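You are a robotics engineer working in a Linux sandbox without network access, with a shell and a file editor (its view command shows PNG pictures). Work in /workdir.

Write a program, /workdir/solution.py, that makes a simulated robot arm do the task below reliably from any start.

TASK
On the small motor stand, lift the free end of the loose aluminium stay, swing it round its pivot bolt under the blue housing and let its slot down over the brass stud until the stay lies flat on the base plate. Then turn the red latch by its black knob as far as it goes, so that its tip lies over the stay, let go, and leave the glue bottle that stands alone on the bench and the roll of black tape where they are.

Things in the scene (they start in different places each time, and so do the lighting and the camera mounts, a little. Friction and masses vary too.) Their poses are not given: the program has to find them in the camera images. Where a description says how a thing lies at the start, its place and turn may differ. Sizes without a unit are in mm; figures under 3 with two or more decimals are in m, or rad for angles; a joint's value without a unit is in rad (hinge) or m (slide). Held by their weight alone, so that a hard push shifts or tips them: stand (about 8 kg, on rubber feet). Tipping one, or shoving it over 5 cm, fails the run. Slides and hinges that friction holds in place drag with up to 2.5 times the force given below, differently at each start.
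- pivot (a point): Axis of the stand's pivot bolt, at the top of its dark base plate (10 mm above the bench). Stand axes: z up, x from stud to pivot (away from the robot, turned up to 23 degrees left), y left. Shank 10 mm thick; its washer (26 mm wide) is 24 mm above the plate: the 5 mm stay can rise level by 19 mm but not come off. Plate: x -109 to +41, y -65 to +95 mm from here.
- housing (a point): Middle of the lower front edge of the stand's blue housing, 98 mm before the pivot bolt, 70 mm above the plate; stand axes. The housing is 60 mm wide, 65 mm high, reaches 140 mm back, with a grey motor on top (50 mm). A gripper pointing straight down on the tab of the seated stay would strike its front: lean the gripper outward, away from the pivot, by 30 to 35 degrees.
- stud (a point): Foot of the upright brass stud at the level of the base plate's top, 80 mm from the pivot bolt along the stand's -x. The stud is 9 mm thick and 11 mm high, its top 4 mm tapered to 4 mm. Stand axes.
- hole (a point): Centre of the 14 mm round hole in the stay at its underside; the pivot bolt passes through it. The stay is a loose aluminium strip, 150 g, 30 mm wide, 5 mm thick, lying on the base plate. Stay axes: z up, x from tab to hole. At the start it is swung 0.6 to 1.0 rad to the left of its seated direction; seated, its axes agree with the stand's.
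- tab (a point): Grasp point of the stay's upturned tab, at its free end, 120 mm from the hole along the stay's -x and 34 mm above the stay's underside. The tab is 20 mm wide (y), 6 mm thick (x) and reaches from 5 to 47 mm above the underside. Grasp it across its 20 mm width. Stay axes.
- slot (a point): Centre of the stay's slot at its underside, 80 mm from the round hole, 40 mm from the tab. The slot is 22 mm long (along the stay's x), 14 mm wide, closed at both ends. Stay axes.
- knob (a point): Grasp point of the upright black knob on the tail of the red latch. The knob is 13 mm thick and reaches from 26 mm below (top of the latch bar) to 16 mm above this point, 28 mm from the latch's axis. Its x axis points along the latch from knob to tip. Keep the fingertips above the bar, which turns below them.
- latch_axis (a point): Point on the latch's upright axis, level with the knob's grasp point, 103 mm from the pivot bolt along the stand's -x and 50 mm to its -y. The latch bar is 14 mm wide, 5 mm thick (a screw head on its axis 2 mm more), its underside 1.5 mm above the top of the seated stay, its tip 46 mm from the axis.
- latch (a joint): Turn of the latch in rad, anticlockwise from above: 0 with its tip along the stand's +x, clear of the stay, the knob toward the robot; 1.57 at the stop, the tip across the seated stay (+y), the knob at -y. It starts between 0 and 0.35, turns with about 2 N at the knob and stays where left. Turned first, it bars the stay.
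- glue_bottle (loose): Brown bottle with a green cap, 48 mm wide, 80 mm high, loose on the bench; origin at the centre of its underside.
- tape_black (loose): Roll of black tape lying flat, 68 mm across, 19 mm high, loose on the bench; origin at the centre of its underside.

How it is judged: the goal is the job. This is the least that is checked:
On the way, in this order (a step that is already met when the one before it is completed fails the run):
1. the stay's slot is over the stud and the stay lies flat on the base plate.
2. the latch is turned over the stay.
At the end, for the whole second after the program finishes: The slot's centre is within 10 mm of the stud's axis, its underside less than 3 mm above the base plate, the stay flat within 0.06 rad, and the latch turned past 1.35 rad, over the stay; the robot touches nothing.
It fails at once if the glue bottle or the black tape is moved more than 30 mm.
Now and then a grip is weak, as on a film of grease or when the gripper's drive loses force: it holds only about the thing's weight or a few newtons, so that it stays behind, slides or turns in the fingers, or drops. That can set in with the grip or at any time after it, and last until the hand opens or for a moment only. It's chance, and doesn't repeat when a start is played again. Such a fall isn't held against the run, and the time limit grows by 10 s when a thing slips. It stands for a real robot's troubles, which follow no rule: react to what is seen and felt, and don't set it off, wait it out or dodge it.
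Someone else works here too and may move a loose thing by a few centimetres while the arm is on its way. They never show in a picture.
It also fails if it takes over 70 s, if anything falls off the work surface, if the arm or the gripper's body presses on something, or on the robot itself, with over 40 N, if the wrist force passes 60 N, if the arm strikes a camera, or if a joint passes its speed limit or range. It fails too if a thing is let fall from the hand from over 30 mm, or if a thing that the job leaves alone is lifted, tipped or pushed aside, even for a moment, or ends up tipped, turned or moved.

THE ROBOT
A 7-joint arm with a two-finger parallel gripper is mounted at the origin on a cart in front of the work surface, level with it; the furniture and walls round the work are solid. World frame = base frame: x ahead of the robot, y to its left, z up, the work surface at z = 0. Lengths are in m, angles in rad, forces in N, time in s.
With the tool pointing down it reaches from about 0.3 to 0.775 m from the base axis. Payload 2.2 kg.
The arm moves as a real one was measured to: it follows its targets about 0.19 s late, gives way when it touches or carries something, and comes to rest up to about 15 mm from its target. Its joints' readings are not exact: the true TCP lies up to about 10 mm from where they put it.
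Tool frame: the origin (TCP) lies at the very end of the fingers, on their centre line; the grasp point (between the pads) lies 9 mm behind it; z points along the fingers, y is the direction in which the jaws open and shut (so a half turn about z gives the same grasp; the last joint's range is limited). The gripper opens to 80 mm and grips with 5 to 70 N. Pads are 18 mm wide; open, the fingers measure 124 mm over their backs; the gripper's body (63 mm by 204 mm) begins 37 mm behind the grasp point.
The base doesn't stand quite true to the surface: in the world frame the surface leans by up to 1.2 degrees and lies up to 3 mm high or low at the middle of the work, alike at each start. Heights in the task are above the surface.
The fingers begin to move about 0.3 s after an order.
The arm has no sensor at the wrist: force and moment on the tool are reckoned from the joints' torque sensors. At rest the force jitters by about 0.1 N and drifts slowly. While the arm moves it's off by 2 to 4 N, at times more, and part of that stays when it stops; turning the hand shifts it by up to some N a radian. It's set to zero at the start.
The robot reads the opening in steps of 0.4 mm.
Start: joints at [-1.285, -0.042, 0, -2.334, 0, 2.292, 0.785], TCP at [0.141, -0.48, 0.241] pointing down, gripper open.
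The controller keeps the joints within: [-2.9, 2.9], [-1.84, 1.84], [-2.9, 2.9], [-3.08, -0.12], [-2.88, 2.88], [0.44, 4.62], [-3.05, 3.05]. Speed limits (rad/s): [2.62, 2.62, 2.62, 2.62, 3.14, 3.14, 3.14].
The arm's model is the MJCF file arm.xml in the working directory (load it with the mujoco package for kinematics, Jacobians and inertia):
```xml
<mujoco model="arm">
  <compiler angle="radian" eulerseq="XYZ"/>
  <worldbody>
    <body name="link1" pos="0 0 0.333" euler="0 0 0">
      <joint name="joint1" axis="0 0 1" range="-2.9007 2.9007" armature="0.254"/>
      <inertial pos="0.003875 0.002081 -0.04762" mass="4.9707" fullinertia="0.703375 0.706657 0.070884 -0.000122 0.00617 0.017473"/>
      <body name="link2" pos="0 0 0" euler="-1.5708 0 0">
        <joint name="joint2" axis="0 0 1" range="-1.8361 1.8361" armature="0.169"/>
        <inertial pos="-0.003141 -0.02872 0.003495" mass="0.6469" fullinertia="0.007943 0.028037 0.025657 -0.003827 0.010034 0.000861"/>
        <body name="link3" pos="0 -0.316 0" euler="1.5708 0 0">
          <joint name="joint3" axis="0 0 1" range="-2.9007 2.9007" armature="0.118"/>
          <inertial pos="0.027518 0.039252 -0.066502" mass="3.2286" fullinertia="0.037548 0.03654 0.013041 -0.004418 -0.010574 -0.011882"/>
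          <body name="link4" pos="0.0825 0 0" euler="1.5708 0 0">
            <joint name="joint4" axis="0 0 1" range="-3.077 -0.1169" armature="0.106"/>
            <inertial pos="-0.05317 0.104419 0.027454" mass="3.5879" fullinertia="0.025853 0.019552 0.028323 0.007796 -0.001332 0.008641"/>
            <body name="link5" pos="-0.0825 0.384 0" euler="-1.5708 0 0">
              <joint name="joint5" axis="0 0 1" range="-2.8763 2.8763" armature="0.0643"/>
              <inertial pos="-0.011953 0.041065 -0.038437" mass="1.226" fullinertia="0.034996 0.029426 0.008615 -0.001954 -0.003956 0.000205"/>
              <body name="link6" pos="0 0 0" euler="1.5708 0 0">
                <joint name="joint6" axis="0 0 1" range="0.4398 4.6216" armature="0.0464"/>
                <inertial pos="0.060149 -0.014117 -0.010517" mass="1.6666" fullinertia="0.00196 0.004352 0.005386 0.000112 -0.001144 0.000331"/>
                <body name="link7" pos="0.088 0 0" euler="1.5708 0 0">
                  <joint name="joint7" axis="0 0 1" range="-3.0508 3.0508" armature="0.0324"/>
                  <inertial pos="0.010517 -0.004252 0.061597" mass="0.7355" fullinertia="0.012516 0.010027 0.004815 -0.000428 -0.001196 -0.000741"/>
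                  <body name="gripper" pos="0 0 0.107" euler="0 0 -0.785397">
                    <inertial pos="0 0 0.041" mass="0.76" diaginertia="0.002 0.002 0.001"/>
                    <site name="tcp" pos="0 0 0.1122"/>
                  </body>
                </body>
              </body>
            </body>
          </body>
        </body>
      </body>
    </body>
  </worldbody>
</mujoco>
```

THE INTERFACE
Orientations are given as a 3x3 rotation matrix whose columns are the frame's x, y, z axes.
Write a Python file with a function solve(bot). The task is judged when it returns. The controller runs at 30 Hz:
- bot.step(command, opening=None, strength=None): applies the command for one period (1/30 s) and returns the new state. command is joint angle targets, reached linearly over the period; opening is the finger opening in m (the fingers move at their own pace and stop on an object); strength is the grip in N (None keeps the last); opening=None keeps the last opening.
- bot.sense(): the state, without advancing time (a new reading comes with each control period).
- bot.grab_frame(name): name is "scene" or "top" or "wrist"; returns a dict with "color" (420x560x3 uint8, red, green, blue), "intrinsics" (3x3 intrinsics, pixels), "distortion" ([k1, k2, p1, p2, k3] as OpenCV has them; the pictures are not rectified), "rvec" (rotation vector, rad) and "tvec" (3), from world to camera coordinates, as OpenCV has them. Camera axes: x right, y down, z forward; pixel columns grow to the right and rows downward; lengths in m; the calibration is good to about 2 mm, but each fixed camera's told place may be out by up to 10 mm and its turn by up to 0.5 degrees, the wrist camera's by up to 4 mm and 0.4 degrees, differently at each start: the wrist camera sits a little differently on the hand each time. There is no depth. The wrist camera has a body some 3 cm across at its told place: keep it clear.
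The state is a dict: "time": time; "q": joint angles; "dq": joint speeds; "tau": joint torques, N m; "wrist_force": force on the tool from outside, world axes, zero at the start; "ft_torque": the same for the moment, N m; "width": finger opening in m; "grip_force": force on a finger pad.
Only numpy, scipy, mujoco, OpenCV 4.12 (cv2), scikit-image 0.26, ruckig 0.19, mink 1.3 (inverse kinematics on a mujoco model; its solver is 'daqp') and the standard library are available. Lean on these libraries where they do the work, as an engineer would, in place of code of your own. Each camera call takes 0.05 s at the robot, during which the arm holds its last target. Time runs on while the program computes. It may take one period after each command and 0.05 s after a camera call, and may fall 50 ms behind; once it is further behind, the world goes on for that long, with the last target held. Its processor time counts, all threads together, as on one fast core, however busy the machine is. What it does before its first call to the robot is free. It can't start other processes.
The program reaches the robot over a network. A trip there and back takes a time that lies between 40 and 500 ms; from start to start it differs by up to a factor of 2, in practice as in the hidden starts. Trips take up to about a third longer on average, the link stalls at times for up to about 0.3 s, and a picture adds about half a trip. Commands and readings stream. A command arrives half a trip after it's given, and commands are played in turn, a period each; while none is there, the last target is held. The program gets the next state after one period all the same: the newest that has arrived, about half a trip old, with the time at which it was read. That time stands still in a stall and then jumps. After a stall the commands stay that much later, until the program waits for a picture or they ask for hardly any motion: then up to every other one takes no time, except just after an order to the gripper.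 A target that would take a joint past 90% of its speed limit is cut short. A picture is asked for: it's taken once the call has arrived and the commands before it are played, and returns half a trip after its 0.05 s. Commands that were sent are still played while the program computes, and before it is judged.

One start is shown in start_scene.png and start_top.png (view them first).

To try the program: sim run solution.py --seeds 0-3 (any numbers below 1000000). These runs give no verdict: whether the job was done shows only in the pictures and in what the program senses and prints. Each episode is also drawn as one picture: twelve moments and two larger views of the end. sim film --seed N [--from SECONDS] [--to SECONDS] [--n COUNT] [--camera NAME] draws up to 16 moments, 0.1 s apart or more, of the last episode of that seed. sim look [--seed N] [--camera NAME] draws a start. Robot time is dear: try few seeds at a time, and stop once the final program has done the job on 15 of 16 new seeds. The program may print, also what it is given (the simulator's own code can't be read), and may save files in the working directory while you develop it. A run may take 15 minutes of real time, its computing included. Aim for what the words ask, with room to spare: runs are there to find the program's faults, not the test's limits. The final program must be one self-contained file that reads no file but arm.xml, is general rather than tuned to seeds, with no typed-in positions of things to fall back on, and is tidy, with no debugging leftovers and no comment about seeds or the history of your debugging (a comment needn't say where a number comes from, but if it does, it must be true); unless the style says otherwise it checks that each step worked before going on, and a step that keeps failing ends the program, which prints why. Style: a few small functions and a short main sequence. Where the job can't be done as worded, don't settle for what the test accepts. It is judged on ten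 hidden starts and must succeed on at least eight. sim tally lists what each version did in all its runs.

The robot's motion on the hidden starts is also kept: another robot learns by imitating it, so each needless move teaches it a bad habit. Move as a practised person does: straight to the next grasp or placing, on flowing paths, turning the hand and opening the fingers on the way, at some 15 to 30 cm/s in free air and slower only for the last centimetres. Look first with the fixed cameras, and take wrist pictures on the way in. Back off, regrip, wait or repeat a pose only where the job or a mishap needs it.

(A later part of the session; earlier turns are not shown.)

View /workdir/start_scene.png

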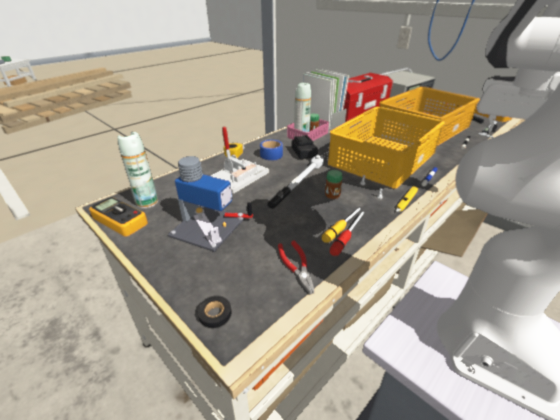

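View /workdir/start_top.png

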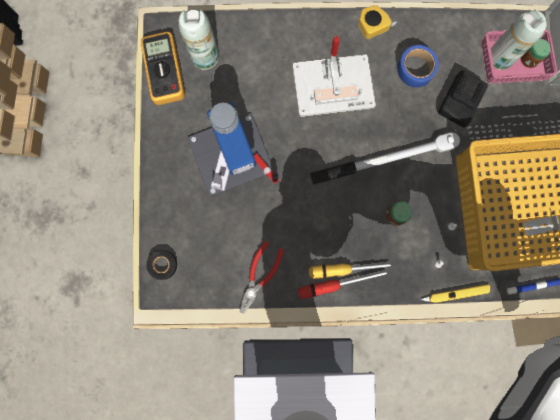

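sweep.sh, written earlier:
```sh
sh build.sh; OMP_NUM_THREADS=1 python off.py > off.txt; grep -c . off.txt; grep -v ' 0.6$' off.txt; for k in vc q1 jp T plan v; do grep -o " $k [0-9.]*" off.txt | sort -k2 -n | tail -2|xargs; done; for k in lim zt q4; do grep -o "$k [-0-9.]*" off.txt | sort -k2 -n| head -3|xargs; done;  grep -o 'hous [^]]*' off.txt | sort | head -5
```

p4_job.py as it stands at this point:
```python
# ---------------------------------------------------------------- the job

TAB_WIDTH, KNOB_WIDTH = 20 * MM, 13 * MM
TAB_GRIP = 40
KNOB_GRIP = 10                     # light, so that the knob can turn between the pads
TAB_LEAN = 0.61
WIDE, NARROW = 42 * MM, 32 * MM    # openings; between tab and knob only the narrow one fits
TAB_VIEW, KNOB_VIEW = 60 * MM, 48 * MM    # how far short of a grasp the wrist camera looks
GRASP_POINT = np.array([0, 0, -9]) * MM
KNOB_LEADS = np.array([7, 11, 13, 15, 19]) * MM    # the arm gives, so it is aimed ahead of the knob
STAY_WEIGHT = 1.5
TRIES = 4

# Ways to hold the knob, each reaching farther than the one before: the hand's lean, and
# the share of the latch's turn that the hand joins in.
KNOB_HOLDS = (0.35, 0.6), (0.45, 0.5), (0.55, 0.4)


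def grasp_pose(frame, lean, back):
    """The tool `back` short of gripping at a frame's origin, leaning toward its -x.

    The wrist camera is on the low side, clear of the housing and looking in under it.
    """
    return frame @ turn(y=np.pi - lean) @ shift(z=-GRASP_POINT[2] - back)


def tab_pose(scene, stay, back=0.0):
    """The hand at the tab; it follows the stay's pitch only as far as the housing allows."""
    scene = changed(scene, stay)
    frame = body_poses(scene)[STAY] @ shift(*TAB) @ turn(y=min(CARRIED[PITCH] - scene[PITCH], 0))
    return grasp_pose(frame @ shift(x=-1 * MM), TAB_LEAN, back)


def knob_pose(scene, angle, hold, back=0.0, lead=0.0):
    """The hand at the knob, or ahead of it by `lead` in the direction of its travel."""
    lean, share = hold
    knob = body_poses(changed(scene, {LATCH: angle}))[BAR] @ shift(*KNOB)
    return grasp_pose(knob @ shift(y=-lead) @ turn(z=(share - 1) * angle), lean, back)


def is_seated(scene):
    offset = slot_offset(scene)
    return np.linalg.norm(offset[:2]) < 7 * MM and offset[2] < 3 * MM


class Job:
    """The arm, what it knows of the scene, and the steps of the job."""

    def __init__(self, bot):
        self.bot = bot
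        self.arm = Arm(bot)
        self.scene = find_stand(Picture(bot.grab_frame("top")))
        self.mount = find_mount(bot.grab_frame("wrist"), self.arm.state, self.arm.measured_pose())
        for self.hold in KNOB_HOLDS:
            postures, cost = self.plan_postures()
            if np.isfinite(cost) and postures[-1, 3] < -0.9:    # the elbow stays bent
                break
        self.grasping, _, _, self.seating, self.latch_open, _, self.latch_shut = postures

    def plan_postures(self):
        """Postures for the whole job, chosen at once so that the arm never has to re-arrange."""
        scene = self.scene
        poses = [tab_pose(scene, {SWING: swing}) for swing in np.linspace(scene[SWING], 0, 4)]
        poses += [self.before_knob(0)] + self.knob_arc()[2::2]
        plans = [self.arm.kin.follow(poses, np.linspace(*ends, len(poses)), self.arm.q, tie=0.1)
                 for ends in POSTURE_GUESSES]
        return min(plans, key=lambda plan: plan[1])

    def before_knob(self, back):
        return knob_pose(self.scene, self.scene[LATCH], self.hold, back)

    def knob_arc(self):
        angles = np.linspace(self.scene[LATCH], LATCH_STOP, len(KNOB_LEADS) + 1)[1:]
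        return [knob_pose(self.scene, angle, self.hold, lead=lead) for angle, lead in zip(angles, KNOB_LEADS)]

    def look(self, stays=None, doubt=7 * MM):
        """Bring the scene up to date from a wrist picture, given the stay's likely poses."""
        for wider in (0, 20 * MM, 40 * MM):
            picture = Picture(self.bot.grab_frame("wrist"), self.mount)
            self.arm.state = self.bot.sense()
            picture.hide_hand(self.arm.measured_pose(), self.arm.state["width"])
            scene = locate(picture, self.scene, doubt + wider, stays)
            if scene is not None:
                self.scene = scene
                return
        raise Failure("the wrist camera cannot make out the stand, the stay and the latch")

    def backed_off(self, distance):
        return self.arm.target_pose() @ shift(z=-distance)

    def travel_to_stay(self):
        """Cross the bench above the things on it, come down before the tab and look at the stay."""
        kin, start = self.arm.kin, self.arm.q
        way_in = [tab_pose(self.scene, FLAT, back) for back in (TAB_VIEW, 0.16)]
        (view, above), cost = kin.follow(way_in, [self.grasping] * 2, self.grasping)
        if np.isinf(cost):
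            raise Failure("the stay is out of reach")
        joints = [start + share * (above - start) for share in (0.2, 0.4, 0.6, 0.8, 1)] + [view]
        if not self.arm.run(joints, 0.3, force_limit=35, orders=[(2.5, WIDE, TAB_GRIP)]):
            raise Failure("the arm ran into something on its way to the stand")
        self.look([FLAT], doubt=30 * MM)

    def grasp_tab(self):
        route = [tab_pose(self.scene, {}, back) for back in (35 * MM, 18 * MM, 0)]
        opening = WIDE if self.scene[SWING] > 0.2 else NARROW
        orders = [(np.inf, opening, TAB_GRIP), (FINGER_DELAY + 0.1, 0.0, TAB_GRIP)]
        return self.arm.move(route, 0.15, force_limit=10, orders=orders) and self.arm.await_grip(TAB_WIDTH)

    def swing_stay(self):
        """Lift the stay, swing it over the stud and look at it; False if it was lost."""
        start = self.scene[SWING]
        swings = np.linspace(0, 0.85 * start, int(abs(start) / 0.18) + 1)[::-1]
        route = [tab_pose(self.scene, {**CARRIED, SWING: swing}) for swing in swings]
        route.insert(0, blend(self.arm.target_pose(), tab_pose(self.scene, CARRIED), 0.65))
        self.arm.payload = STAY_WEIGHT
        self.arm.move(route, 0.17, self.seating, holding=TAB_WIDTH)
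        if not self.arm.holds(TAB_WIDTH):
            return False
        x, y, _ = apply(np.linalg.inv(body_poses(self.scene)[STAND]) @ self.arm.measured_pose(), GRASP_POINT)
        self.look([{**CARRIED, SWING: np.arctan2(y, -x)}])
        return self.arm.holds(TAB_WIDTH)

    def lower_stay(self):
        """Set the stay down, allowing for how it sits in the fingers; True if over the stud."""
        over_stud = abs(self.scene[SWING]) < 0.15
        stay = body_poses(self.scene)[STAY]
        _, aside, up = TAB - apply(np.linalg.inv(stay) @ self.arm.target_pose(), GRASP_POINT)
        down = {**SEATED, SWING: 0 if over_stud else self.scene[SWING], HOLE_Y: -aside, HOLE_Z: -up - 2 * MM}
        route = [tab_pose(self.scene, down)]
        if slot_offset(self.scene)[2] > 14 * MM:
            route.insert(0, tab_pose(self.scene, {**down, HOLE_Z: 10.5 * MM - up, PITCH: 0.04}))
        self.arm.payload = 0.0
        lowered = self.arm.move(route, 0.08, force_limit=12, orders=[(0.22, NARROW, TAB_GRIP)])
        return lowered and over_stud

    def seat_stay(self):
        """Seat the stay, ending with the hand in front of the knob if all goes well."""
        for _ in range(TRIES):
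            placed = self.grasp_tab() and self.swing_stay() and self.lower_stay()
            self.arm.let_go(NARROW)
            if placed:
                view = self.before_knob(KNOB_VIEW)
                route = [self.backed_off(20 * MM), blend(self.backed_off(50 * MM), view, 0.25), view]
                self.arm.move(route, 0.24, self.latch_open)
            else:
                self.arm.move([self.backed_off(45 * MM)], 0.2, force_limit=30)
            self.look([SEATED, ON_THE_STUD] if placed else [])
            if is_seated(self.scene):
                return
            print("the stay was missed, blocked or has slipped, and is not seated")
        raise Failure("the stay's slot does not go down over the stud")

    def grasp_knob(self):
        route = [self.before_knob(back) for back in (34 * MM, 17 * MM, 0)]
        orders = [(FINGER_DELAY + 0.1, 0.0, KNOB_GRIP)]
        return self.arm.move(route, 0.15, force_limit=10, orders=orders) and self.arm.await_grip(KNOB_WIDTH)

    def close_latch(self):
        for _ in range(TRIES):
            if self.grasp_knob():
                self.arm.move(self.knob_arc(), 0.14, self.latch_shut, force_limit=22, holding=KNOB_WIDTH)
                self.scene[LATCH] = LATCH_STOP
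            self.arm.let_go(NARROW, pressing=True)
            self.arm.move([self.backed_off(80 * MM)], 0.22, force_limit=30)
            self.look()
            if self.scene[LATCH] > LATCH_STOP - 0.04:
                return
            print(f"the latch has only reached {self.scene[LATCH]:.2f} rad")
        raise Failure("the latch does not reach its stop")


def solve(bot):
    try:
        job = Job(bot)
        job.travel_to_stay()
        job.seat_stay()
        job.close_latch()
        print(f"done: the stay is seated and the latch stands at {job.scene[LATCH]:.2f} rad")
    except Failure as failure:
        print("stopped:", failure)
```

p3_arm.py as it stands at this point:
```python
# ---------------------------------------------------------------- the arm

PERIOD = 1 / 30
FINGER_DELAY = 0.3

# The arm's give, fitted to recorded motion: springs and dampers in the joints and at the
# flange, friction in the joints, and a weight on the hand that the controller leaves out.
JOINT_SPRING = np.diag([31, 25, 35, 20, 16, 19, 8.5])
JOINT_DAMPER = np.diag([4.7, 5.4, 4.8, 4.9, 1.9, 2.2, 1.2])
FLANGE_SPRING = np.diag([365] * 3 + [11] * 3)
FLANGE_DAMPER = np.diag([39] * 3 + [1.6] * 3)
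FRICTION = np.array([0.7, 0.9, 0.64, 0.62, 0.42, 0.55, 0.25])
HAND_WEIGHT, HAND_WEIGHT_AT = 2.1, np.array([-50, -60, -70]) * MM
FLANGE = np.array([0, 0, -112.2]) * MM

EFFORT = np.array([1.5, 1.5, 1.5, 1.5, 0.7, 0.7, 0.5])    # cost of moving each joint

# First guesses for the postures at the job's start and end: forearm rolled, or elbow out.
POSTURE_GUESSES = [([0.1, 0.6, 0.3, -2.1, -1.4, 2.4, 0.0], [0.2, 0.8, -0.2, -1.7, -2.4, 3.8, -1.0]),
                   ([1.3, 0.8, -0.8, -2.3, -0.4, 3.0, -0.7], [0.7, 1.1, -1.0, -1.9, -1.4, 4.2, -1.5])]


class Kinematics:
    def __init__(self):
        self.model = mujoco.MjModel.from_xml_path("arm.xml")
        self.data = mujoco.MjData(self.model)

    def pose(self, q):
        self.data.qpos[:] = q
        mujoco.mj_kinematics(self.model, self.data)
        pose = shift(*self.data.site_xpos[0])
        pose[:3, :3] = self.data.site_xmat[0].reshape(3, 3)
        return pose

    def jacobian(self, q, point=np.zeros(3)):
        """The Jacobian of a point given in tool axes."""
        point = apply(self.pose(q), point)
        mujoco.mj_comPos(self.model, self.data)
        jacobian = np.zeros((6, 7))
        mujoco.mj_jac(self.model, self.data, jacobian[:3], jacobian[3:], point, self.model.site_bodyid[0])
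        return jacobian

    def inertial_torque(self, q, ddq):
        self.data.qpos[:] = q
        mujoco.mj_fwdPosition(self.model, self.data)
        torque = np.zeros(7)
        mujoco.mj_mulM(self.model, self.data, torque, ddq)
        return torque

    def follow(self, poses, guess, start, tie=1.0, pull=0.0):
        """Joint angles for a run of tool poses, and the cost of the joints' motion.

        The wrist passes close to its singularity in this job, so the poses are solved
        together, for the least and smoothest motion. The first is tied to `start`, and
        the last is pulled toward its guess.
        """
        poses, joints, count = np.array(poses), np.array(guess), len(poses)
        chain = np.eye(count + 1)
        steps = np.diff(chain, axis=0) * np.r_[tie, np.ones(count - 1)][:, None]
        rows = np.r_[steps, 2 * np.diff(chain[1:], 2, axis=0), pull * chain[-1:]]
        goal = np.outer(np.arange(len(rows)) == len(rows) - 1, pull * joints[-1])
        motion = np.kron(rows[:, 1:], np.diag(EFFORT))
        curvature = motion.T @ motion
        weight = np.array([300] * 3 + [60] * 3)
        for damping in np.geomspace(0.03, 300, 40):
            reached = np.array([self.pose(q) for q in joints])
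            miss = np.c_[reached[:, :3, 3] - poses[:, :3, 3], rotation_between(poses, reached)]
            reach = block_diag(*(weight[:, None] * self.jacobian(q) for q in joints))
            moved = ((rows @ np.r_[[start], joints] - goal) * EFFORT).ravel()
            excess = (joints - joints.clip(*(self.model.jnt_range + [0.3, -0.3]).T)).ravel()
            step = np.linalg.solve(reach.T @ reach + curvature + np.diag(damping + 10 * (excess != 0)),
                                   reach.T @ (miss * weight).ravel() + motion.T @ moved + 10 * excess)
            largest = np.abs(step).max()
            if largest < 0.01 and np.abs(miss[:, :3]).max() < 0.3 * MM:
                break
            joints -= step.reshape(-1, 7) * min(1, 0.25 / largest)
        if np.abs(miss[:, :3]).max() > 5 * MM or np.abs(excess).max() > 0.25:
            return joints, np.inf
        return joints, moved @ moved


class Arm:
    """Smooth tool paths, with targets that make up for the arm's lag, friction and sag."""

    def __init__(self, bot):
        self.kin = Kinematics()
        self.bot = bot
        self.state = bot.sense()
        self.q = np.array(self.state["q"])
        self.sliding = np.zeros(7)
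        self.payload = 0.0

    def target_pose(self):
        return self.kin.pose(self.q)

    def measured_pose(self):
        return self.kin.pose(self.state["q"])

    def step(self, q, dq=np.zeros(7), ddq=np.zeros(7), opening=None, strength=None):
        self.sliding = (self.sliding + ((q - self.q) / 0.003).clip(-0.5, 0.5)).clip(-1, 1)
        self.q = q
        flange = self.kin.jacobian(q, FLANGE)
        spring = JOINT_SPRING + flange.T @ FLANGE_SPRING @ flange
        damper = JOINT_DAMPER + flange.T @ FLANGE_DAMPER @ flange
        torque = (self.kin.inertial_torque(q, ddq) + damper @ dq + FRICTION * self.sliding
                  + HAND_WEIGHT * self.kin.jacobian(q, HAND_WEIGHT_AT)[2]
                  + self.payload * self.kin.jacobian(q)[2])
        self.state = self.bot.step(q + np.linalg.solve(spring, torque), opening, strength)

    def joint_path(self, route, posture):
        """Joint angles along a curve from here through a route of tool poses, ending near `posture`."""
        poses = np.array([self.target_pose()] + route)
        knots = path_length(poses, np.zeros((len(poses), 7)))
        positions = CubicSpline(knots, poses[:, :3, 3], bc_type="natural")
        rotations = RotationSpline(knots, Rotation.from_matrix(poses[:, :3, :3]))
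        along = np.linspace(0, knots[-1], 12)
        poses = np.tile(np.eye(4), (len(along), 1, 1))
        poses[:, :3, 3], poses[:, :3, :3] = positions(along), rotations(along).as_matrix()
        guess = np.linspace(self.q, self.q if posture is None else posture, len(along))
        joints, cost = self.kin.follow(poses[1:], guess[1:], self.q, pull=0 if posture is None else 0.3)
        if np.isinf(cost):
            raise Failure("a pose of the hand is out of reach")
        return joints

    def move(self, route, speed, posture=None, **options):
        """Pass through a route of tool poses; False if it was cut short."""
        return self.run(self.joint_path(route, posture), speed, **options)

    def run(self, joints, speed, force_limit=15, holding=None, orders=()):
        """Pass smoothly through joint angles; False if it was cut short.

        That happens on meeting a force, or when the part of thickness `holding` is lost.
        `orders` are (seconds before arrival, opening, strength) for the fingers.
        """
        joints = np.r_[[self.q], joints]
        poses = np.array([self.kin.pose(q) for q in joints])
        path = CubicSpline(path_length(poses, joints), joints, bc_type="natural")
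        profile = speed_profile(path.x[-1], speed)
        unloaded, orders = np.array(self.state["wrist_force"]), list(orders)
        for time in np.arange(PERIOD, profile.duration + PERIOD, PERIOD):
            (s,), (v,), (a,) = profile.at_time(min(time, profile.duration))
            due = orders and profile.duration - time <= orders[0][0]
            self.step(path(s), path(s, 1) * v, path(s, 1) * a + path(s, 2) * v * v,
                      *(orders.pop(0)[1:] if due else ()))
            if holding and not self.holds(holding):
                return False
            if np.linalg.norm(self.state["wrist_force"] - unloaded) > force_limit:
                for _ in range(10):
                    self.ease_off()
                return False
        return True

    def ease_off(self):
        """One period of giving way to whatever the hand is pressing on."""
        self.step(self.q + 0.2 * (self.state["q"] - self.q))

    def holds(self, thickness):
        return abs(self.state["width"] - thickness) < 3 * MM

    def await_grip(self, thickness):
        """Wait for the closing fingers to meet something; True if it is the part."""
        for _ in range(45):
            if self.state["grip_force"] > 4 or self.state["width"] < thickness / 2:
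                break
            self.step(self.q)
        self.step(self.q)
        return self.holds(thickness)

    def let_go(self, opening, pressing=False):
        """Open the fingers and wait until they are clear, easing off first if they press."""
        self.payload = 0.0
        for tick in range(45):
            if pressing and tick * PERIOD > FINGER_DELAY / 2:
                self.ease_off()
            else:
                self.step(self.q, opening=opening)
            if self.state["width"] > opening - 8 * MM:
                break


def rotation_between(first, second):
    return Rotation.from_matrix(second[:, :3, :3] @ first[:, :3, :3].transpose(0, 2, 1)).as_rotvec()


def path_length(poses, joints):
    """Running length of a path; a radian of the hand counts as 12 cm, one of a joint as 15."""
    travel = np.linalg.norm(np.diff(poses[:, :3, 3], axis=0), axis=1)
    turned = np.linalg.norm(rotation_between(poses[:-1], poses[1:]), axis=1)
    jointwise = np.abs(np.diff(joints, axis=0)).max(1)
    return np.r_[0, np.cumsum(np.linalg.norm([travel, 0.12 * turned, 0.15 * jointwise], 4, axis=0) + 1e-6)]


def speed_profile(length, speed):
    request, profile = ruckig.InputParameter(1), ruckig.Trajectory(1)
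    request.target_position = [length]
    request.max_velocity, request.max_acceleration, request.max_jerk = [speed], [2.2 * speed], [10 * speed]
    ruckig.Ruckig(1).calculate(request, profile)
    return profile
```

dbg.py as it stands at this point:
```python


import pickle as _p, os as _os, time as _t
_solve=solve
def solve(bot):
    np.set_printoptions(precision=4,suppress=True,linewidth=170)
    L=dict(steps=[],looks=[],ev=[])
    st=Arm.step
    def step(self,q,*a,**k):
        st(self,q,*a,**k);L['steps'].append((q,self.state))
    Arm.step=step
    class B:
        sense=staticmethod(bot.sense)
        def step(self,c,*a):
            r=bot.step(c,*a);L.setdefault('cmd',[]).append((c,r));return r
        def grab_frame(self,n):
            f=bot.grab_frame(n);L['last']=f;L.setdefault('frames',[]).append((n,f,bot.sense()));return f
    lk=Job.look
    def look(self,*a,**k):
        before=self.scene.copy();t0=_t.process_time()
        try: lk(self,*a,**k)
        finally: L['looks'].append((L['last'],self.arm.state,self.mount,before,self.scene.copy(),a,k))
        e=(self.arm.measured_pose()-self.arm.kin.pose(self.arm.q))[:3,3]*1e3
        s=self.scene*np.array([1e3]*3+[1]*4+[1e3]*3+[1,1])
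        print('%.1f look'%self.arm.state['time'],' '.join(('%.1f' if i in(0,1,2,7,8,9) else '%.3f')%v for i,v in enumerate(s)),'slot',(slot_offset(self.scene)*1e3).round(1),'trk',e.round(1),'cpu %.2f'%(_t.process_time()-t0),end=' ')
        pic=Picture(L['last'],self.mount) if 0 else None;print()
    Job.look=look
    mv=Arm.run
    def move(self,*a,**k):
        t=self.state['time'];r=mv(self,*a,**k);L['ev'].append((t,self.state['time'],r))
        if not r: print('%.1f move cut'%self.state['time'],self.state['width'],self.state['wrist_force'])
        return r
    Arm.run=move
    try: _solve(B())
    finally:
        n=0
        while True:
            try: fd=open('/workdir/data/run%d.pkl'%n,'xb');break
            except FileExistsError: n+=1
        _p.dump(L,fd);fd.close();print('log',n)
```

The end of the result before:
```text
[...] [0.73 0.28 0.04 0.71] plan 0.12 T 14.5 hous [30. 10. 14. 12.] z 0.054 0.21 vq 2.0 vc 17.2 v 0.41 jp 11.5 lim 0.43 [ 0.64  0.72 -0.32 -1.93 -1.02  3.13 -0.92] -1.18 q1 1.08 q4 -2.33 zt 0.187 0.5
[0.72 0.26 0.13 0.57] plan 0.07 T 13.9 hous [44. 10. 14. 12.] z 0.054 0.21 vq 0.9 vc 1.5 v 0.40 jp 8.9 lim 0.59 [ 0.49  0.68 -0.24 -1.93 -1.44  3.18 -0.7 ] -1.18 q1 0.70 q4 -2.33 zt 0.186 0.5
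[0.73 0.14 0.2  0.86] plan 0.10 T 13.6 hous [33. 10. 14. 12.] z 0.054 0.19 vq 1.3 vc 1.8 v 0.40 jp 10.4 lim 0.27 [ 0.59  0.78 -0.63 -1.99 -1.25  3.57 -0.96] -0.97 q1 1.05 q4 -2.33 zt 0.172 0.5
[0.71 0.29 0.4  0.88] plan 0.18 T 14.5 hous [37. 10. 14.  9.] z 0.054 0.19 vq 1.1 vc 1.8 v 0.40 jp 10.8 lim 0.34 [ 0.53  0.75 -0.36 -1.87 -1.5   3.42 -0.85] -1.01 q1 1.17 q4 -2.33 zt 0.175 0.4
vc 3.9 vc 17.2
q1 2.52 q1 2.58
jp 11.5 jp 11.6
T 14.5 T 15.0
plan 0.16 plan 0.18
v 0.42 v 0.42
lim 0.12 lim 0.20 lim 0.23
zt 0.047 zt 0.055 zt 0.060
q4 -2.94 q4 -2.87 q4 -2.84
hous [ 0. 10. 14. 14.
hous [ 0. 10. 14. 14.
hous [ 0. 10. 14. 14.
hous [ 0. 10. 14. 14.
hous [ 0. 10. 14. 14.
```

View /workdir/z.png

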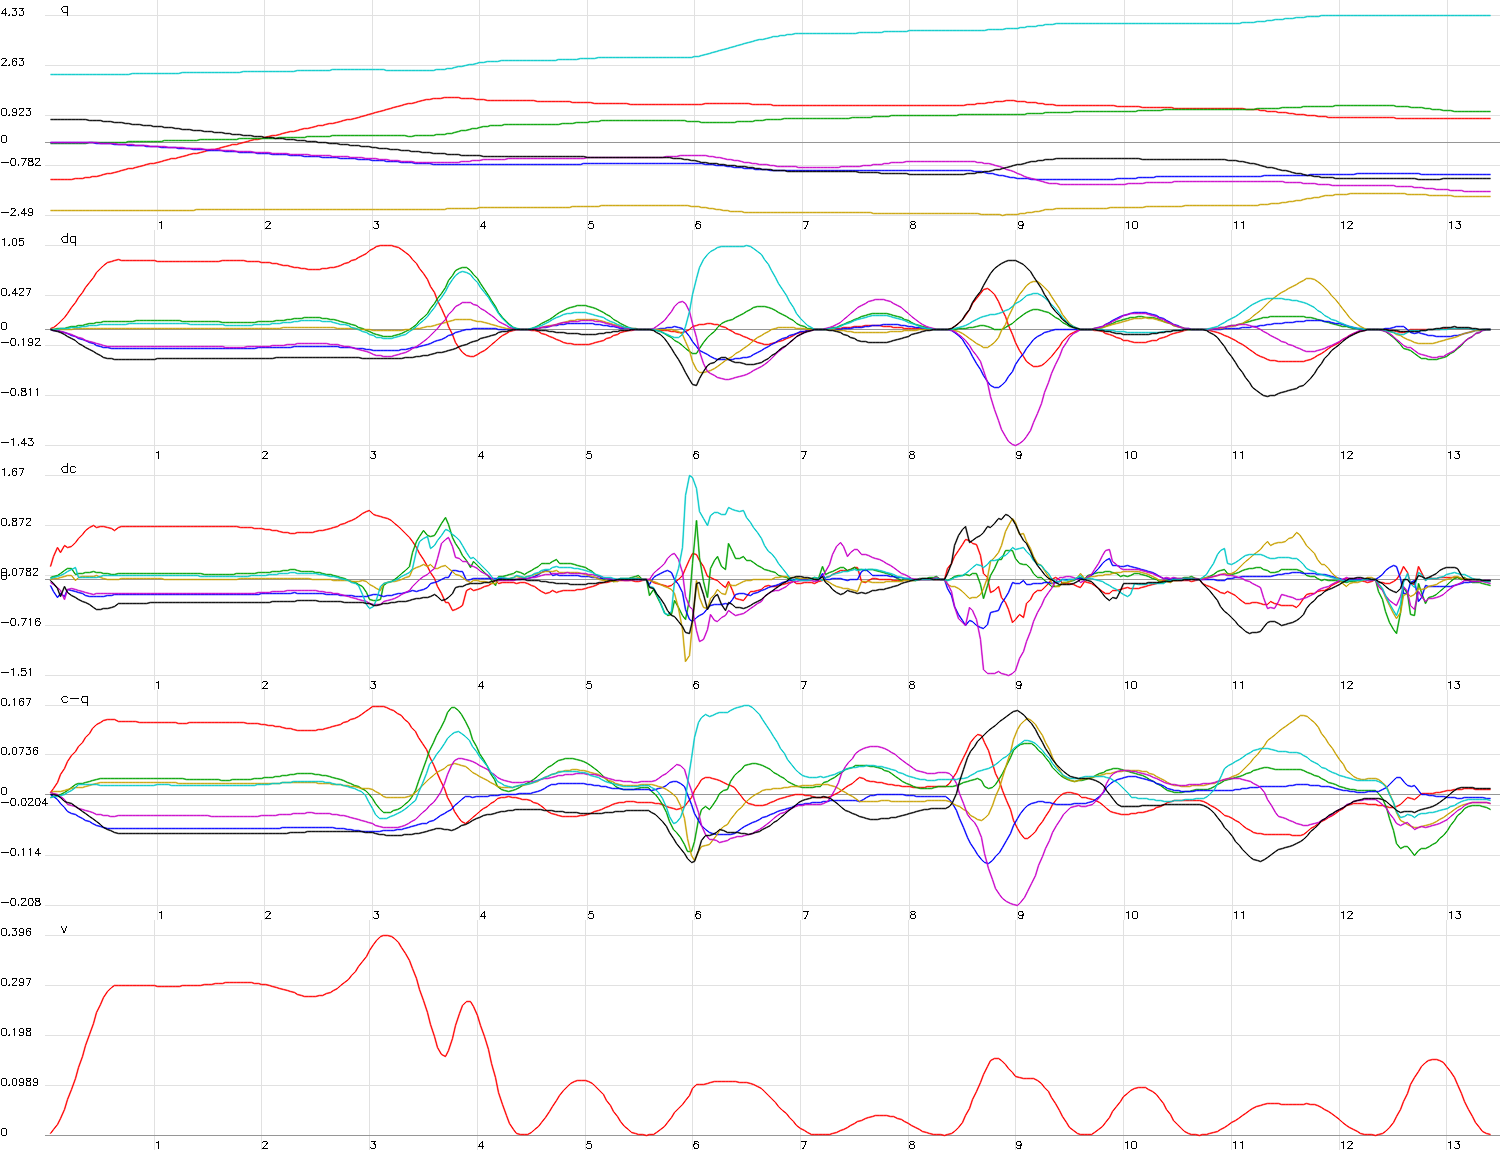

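```bash
cd /workdir; python - <<'E'
s=open('p4_job.py').read()
a=s.index('        kin, start = self.arm.kin, self.arm.q');b=s.index('            raise Failure("the arm ran')
s=s[:a]+'''        start, above = self.arm.target_pose(), shift(z=45 * MM) @ tab_pose(self.scene, FLAT, 90 * MM)
        route = []
        for share in (0.3, 0.6):
            pose = self.arm.kin.pose(self.arm.q + share * (self.grasping - self.arm.q))
            x, y, z = blend(start, above, share)[:3, 3]
            outward = max(1, CROSSING_RADIUS / np.hypot(x, y))
            pose[:3, 3] = outward * x, outward * y, z
            route.append(pose)
        route += [above, tab_pose(self.scene, FLAT, TAB_VIEW)]
        if not self.arm.move(route, 0.29, self.grasping, force_limit=35, orders=[(2.5, WIDE, TAB_GRIP)]):
'''+s[b:]
s=s.replace("STAY_WEIGHT = 1.5","CROSSING_RADIUS = 0.42             # the hand keeps this far from the robot's base\nSTAY_WEIGHT = 1.5")
open('p4_job.py','w').write(s)
s=open('p3_arm.py').read()
a=s.index('    def move(');b=s.index('        That happens on')
s=s[:a]+'''    def move(self, route, speed, posture=None, force_limit=15, holding=None, orders=()):
        """Pass through a route of tool poses; False if it was cut short.

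'''+s[b:]
a=s.index('        joints = np.r_[[self.q], joints]\n        poses');b=s.index('        profile = speed_profile(path')
s=s[:a]+"        path = self.joint_path(route, posture)\n"+s[b:]
s=s.replace('''        return joints

''','''        joints = np.r_[[self.q], joints]
        return CubicSpline(path_length(poses, joints), joints, bc_type="natural")

''').replace("Joint angles along a curve from here through a route","A joint spline from here through a route")
open('p3_arm.py','w').write(s)
E
sed -i 's/mv=Arm.run/mv=Arm.move/; s/Arm.run=move/Arm.move=move/' dbg.py; sed -i 's/if it==21:/if abs(np.diff(C,axis=0)).max()*30>globals().get("wv",0):\n        wv=abs(np.diff(C,axis=0)).max()*30/' off.py; sed -i "s/grep -v ' 0.6\$' off.txt/grep reach off.txt/" sweep.sh; sh sweep.sh; grep -E 'vc ([3-9]|1[0-9])|q1 2' off.txt
```

View /workdir/z.png

```text
120
vc 5.9 vc 13.8
q1 2.48 q1 2.64
jp 13.7 jp 13.7
T 14.2 T 14.4
plan 0.15 plan 0.18
v 0.43 v 0.43
lim 0.14 lim 0.21 lim 0.23
zt 0.119 zt 0.121 zt 0.129
q4 -2.92 q4 -2.85 q4 -2.83
hous [34. 10. 14. 14.
hous [43. 10. 14. 14.
hous [43. 10. 14. 14.
hous [44. 10. 14. 12.
hous [44. 10. 14. 12.
[0.66 0.11 0.4  0.63] plan 0.04 T 12.6 hous [45. 10. 14. 14.] z 0.054 0.19 vq 1.8 vc 5.0 v 0.27 jp 9.7 lim 0.24 [ 0.89  1.07 -1.08 -2.2  -1.07  4.14 -1.15] -1.17 q1 1.38 q4 -2.72 zt 0.189 0.6
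[0.55 0.09 0.41 0.87] plan 0.04 T 12.9 hous [58. 10. 14. 14.] z 0.054 0.18 vq 2.2 vc 2.7 v 0.40 jp 9.6 lim 0.23 [ 0.96  0.97 -1.07 -2.59 -0.92  4.23 -1.47] -1.83 q1 2.48 q4 -2.83 zt 0.129 0.6
[0.55 0.16 0.02 0.87] plan 0.08 T 13.1 hous [34. 10. 14. 14.] z 0.054 0.21 vq 1.6 vc 3.6 v 0.30 jp 10.3 lim 0.30 [-0.32  0.37  0.55 -2.48 -2.27  2.8  -0.  ] -2.06 q1 0.04 q4 -2.62 zt 0.187 0.6
[0.55 0.14 0.33 0.56] plan 0.04 T 13.0 hous [44. 10. 14. 14.] z 0.054 0.19 vq 2.2 vc 2.6 v 0.43 jp 9.0 lim 0.14 [ 1.2   1.   -1.12 -2.61 -0.84  4.16 -1.25] -1.94 q1 2.64 q4 -2.92 zt 0.119 0.6
[0.73 0.28 0.04 0.71] plan 0.12 T 14.1 hous [48. 10. 14. 12.] z 0.054 0.21 vq 1.9 vc 13.8 v 0.30 jp 11.8 lim 0.37 [ 0.54  0.7  -0.22 -1.9  -1.17  3.08 -0.82] -1.18 q1 1.11 q4 -2.69 zt 0.187 0.5
[0.72 0.27 0.01 0.55] plan 0.06 T 14.0 hous [43. 10. 14. 14.] z 0.053 0.21 vq 1.8 vc 5.9 v 0.30 jp 11.6 lim 0.29 [ 0.63  0.68 -0.31 -1.96 -1.23  3.11 -0.71] -1.15 q1 1.16 q4 -2.71 zt 0.187 0.6
[0.69 0.28 0.   0.77] plan 0.06 T 14.2 hous [51. 10. 14. 14.] z 0.054 0.21 vq 1.6 vc 3.6 v 0.30 jp 11.7 lim 0.29 [ 0.73  0.65 -0.37 -2.01 -1.29  3.11 -0.59] -1.37 q1 1.26 q4 -2.67 zt 0.187 0.6
[0.58 0.08 0.27 0.67] plan 0.04 T 12.7 hous [47. 10. 14. 14.] z 0.054 0.19 vq 2.3 vc 2.8 v 0.43 jp 8.9 lim 0.21 [ 1.01  0.96 -1.09 -2.57 -0.88  4.14 -1.32] -1.83 q1 2.43 q4 -2.85 zt 0.121 0.6
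```

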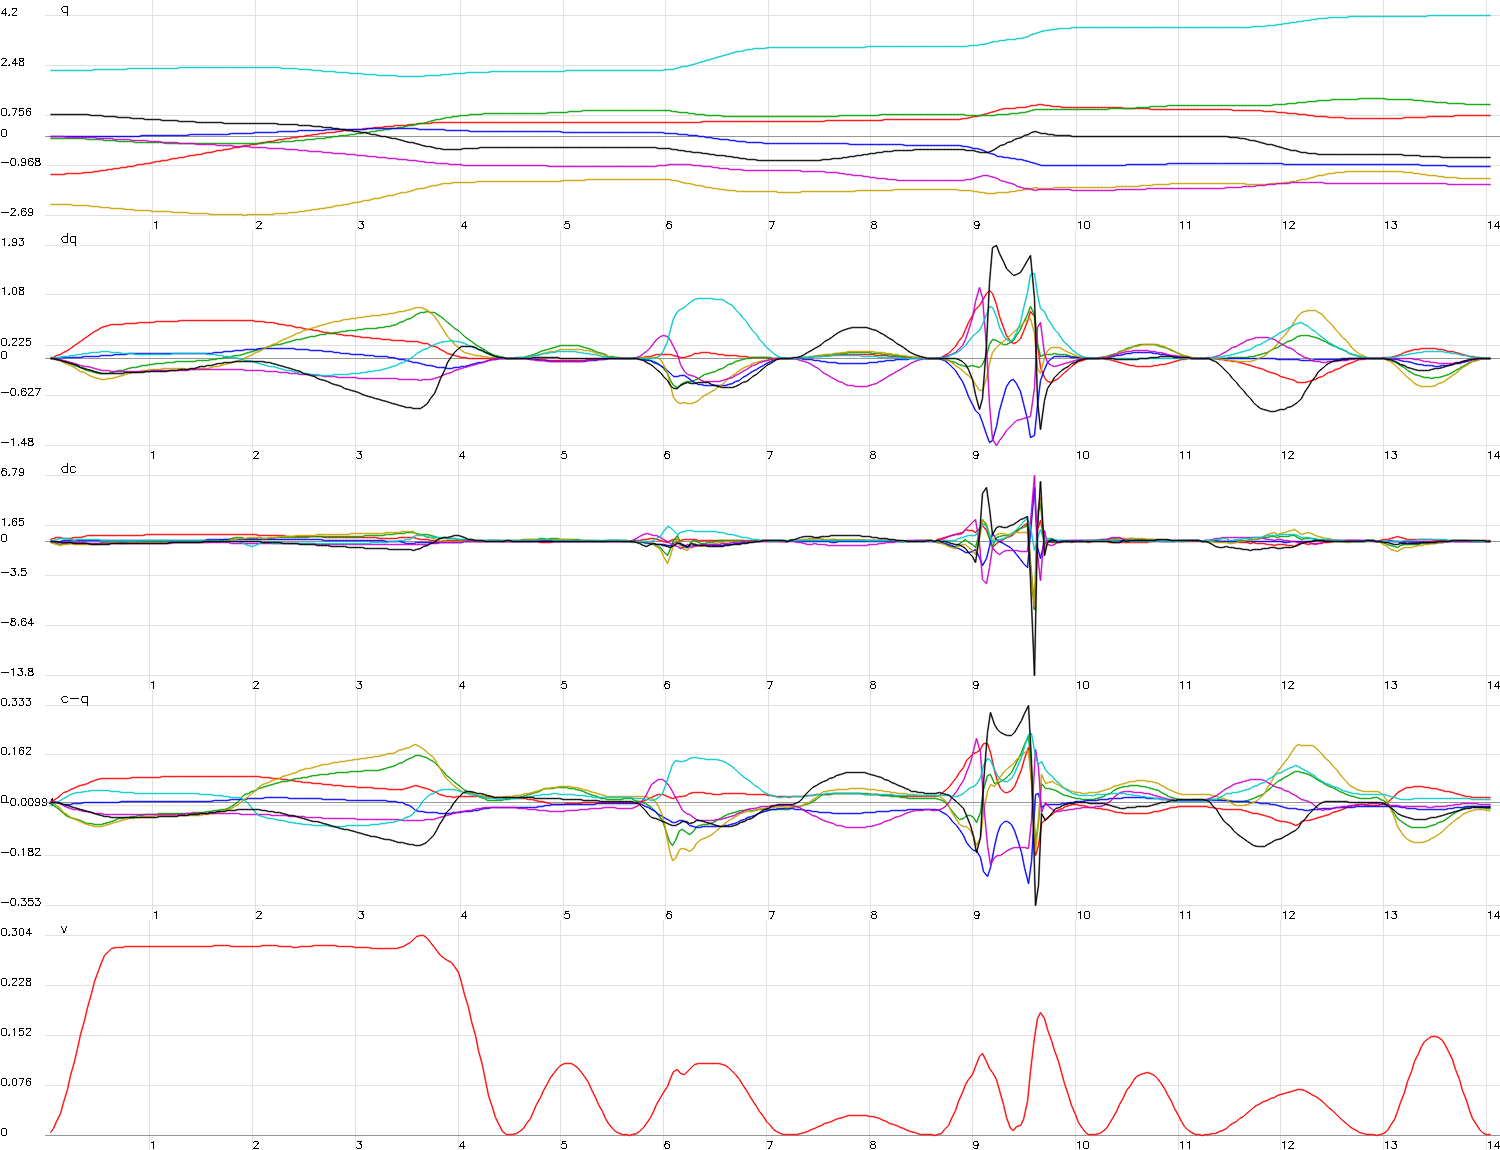

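```bash
cd /workdir; python - <<'E'
s=open('p4_job.py').read()
a=s.index('        for self.hold in');b=s.index('    def before_knob')
s=s[:a]+'''        for self.hold in KNOB_HOLDS:
            self.postures = self.plan_postures()
            if self.postures["latch shut"][3] < -0.9:    # the elbow stays bent
                break

    def plan_postures(self):
        """Postures for the whole job, chosen at once so that the arm never has to re-arrange."""
        scene, arc = self.scene, self.knob_arc()
        poses = {"above": self.above_tab(),
                 "tab view": tab_pose(scene, FLAT, TAB_VIEW),
                 "tab": tab_pose(scene, FLAT),
                 "half swung": tab_pose(scene, {**CARRIED, SWING: scene[SWING] / 2}),
                 "over stud": tab_pose(scene, {**CARRIED, SWING: 0}),
                 "seated": tab_pose(scene, SEATED),
                 "left": tab_pose(scene, SEATED, 30 * MM),
                 "knob view": self.before_knob(KNOB_VIEW),
                 "knob": self.before_knob(0),
                 "half turned": arc[2],
                 "latch shut": arc[-1]}
        plans = [self.arm.kin.follow(list(poses.values()), np.linspace(*ends, len(poses)), self.arm.q, tie=0.15)
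                 for ends in POSTURE_GUESSES]
        return dict(zip(poses, min(plans, key=lambda plan: plan[1])[0]))

    def above_tab(self):
        return shift(z=45 * MM) @ tab_pose(self.scene, FLAT, 90 * MM)

'''+s[b:]
s=s.replace("self.arm.target_pose(), shift(z=45 * MM) @ tab_pose(self.scene, FLAT, 90 * MM)",'self.arm.target_pose(), self.above_tab()')
s=s.replace("(self.grasping - self.arm.q)",'(self.postures["above"] - self.arm.q)').replace("self.grasping",'self.postures["tab view"]').replace("self.seating",'self.postures["over stud"]').replace("self.latch_open",'self.postures["knob view"]').replace("self.latch_shut",'self.postures["latch shut"]')
open('p4_job.py','w').write(s)
s=open('p3_arm.py').read()
s=s.replace("        self.state = self.bot.step(q + np.linalg.solve(spring, torque), opening","        self.lead += (np.linalg.solve(spring, torque) - self.lead).clip(-0.04, 0.04)\n        self.state = self.bot.step(q + self.lead, opening").replace("        self.payload = 0.0\n\n    def target","        self.lead = np.zeros(7)\n        self.payload = 0.0\n\n    def target")
open('p3_arm.py','w').write(s)
E
sed -i 's/(C,axis=0)).max()\*30>glob/(Q,2,axis=0)).max()*30>glob/; s/wv=abs(np.diff(C,axis=0))/wv=abs(np.diff(Q,2,axis=0))/' off.py; sed -i "s/'jp %.1f'/'acc %.0f'%(abs(np.diff(Q,2,axis=0)).max()*900),'jp %.1f'/" off.py; sh sweep.sh; grep -E 'acc (1[5-9]|[2-9][0-9])|q1 2' off.txt;  grep -o 'acc [0-9]*' off.txt | sort -k2 -n | uniq -c | xargs
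```

View /workdir/z.png

```text
120
vc 2.9 vc 3.0
q1 2.45 q1 2.63
jp 13.9 jp 13.9
T 14.1 T 14.4
plan 0.26 plan 0.26
v 0.41 v 0.41
lim 0.15 lim 0.21 lim 0.23
zt 0.127 zt 0.129 zt 0.147
q4 -2.91 q4 -2.85 q4 -2.82
hous [43. 10. 14. 14.
hous [43. 10. 14. 14.
hous [44. 10. 14. 12.
hous [44. 10. 14. 12.
hous [44. 10. 14. 14.
[0.66 0.11 0.4  0.63] plan 0.13 T 12.6 hous [45. 10. 14. 14.] z 0.054 0.19 vq 1.8 vc 2.2 v 0.27 acc 15 jp 9.8 lim 0.24 [ 0.9   1.09 -1.1  -2.2  -1.06  4.16 -1.13] -1.17 q1 1.38 q4 -2.72 zt 0.189 0.6
[0.55 0.09 0.41 0.87] plan 0.09 T 12.8 hous [57. 10. 14. 14.] z 0.054 0.18 vq 2.0 vc 2.9 v 0.34 acc 11 jp 9.7 lim 0.25 [ 0.94  0.95 -1.06 -2.59 -0.92  4.22 -1.49] -1.83 q1 2.45 q4 -2.82 zt 0.147 0.6
[0.55 0.14 0.33 0.56] plan 0.09 T 13.0 hous [44. 10. 14. 14.] z 0.054 0.19 vq 2.0 vc 2.8 v 0.41 acc 11 jp 9.1 lim 0.15 [ 1.21  1.02 -1.13 -2.61 -0.84  4.17 -1.24] -1.94 q1 2.63 q4 -2.91 zt 0.127 0.6
[0.73 0.28 0.04 0.71] plan 0.17 T 14.0 hous [48. 10. 14. 12.] z 0.054 0.21 vq 1.8 vc 2.8 v 0.30 acc 43 jp 11.9 lim 0.37 [ 0.47  0.7  -0.14 -1.89 -1.26  3.04 -0.77] -1.18 q1 1.11 q4 -2.68 zt 0.187 0.5
[0.72 0.27 0.01 0.55] plan 0.09 T 13.9 hous [43. 10. 14. 14.] z 0.054 0.21 vq 1.8 vc 2.4 v 0.30 acc 22 jp 11.5 lim 0.29 [ 0.49  0.66 -0.16 -1.94 -1.36  3.04 -0.64] -1.15 q1 1.18 q4 -2.70 zt 0.187 0.6
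[0.69 0.28 0.   0.77] plan 0.09 T 14.1 hous [51. 10. 14. 14.] z 0.054 0.21 vq 1.8 vc 2.8 v 0.31 acc 15 jp 11.7 lim 0.29 [ 0.6   0.63 -0.23 -2.   -1.4   3.04 -0.53] -1.37 q1 1.28 q4 -2.66 zt 0.187 0.6
[0.58 0.08 0.27 0.67] plan 0.09 T 12.7 hous [47. 10. 14. 14.] z 0.054 0.19 vq 2.1 vc 3.0 v 0.41 acc 11 jp 8.9 lim 0.21 [ 1.02  0.98 -1.1  -2.56 -0.88  4.15 -1.31] -1.83 q1 2.42 q4 -2.85 zt 0.129 0.6
3 acc 4 23 acc 5 23 acc 6 32 acc 7 15 acc 8 5 acc 9 5 acc 10 9 acc 11 1 acc 12 2 acc 15 1 acc 22 1 acc 43
```

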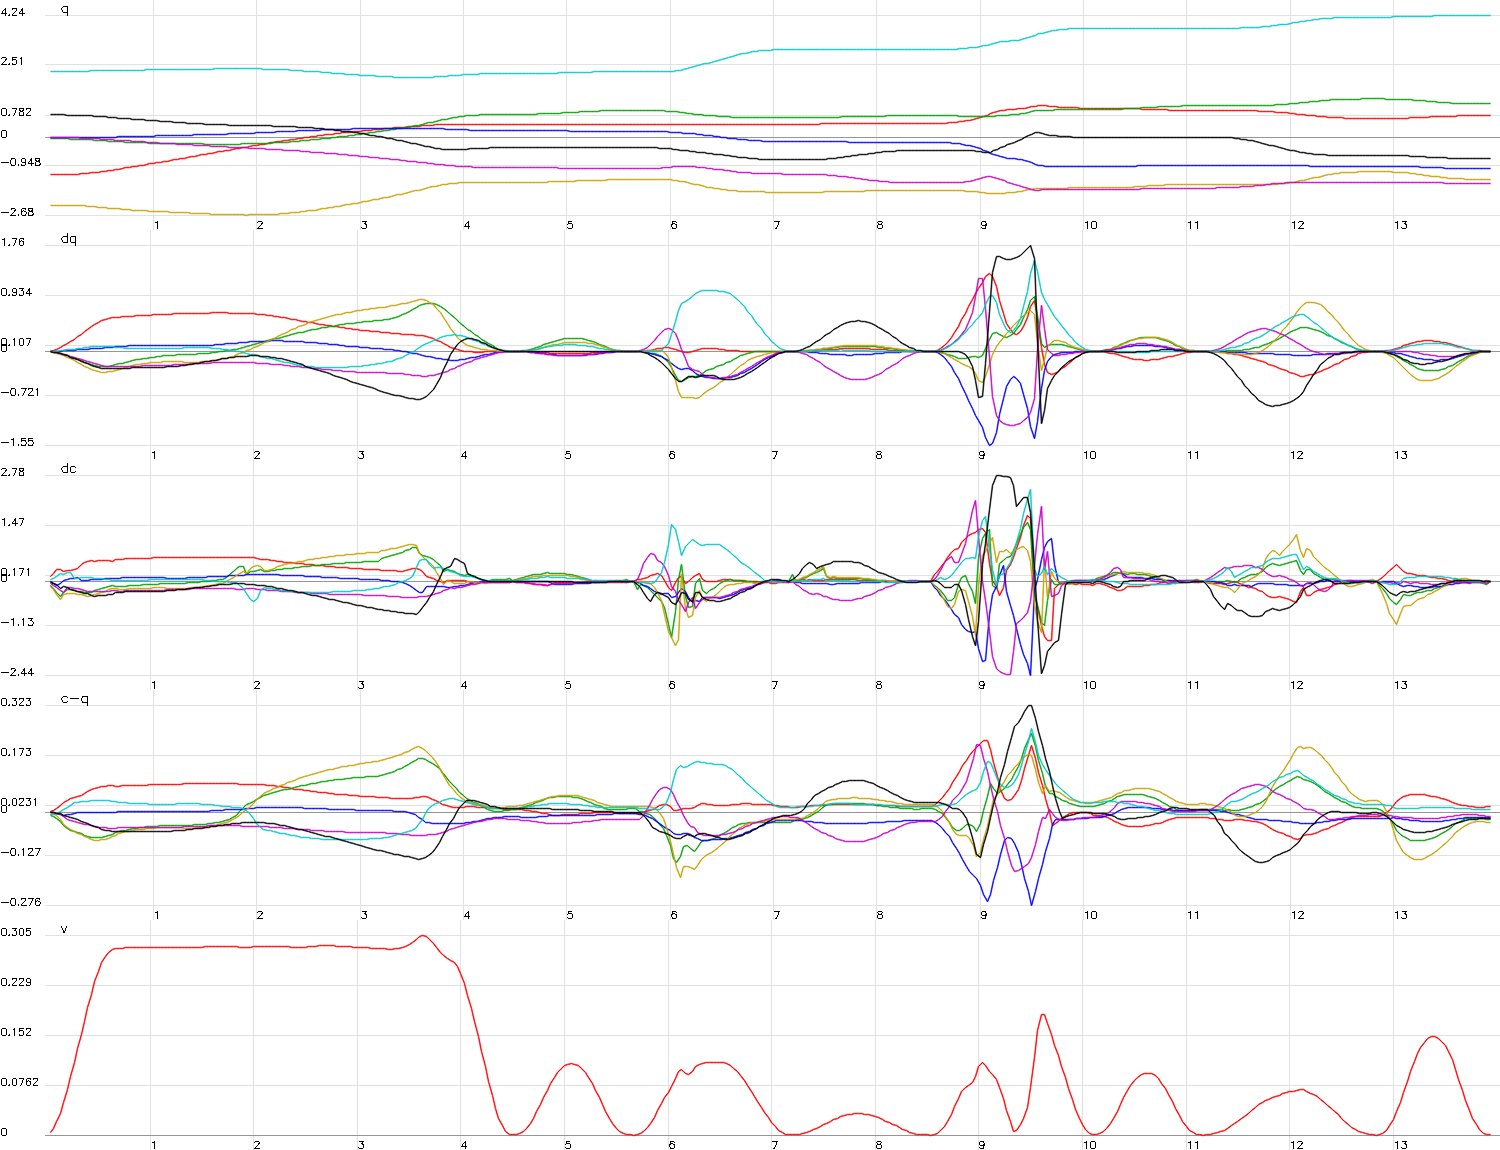

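```bash
cd /workdir; python - <<'E'
s=open('p3_arm.py').read()
s=s.replace("start, tie=1.0, pull=0.0):","start, tie=1.0, pull=0.0, loose=False):")
s=s.replace("the last is pulled toward its guess.\n","the last is pulled toward its guess. If `loose`, the hand may turn a little out of\n        line on the way.\n")
s=s.replace("        weight = np.array([300] * 3 + [60] * 3)\n","        weight = np.tile([300] * 3 + [60] * 3, (count, 1))\n        if loose:\n            weight[:-1, 3:] = 3\n")
s=s.replace("block_diag(*(weight[:, None] * self.jacobian(q) for q in joints))","weight.reshape(-1, 1) * block_diag(*map(self.jacobian, joints))")
s=s.replace("def joint_path(self, route, posture):","def joint_path(self, route, posture, loose):").replace("self.joint_path(route, posture)","self.joint_path(route, posture, loose=holding is None)")
s=s.replace("        joints, cost = self.kin.follow(poses[1:], guess[1:], self.q, pull=0 if posture is None else 0.3)","        pull = 0 if posture is None else 0.3\n        joints, cost = self.kin.follow(poses[1:], guess[1:], self.q, pull=pull, loose=loose)")
open('p3_arm.py','w').write(s)
E
sh sweep.sh; grep -E 'acc (1[5-9]|[2-9][0-9])|q1 2' off.txt;  grep -o 'acc [0-9]*' off.txt | sort -k2 -n | uniq -c | xargs; grep -o 'hous [^]]*' off.txt | awk '{print $3,$4,$5}' | sort | uniq -c
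```

```text
120
vc 2.2 vc 2.5
q1 1.70 q1 2.50
jp 13.8 jp 13.9
T 14.1 T 14.3
plan 0.29 plan 0.29
v 0.31 v 0.31
lim 0.12 lim 0.23 lim 0.23
zt 0.186 zt 0.186 zt 0.186
q4 -2.93 q4 -2.75 q4 -2.75
hous [43. 10. 14. 14.
hous [43. 10. 14. 14.
hous [44. 10. 14. 12.
hous [44. 10. 14. 12.
hous [44. 10. 14. 14.
[0.55 0.14 0.33 0.56] plan 0.08 T 12.9 hous [44. 10. 14. 14.] z 0.054 0.19 vq 1.7 vc 2.2 v 0.28 acc 12 jp 9.1 lim 0.12 [ 1.27  1.17 -1.2  -2.59 -0.85  4.28 -1.11] -1.94 q1 2.50 q4 -2.93 zt 0.188 0.6
9 acc 4 24 acc 5 29 acc 6 27 acc 7 14 acc 8 8 acc 9 2 acc 10 6 acc 11 1 acc 12
     12 10. 14. 12.
    102 10. 14. 14.
      6 10. 14. 9.
```

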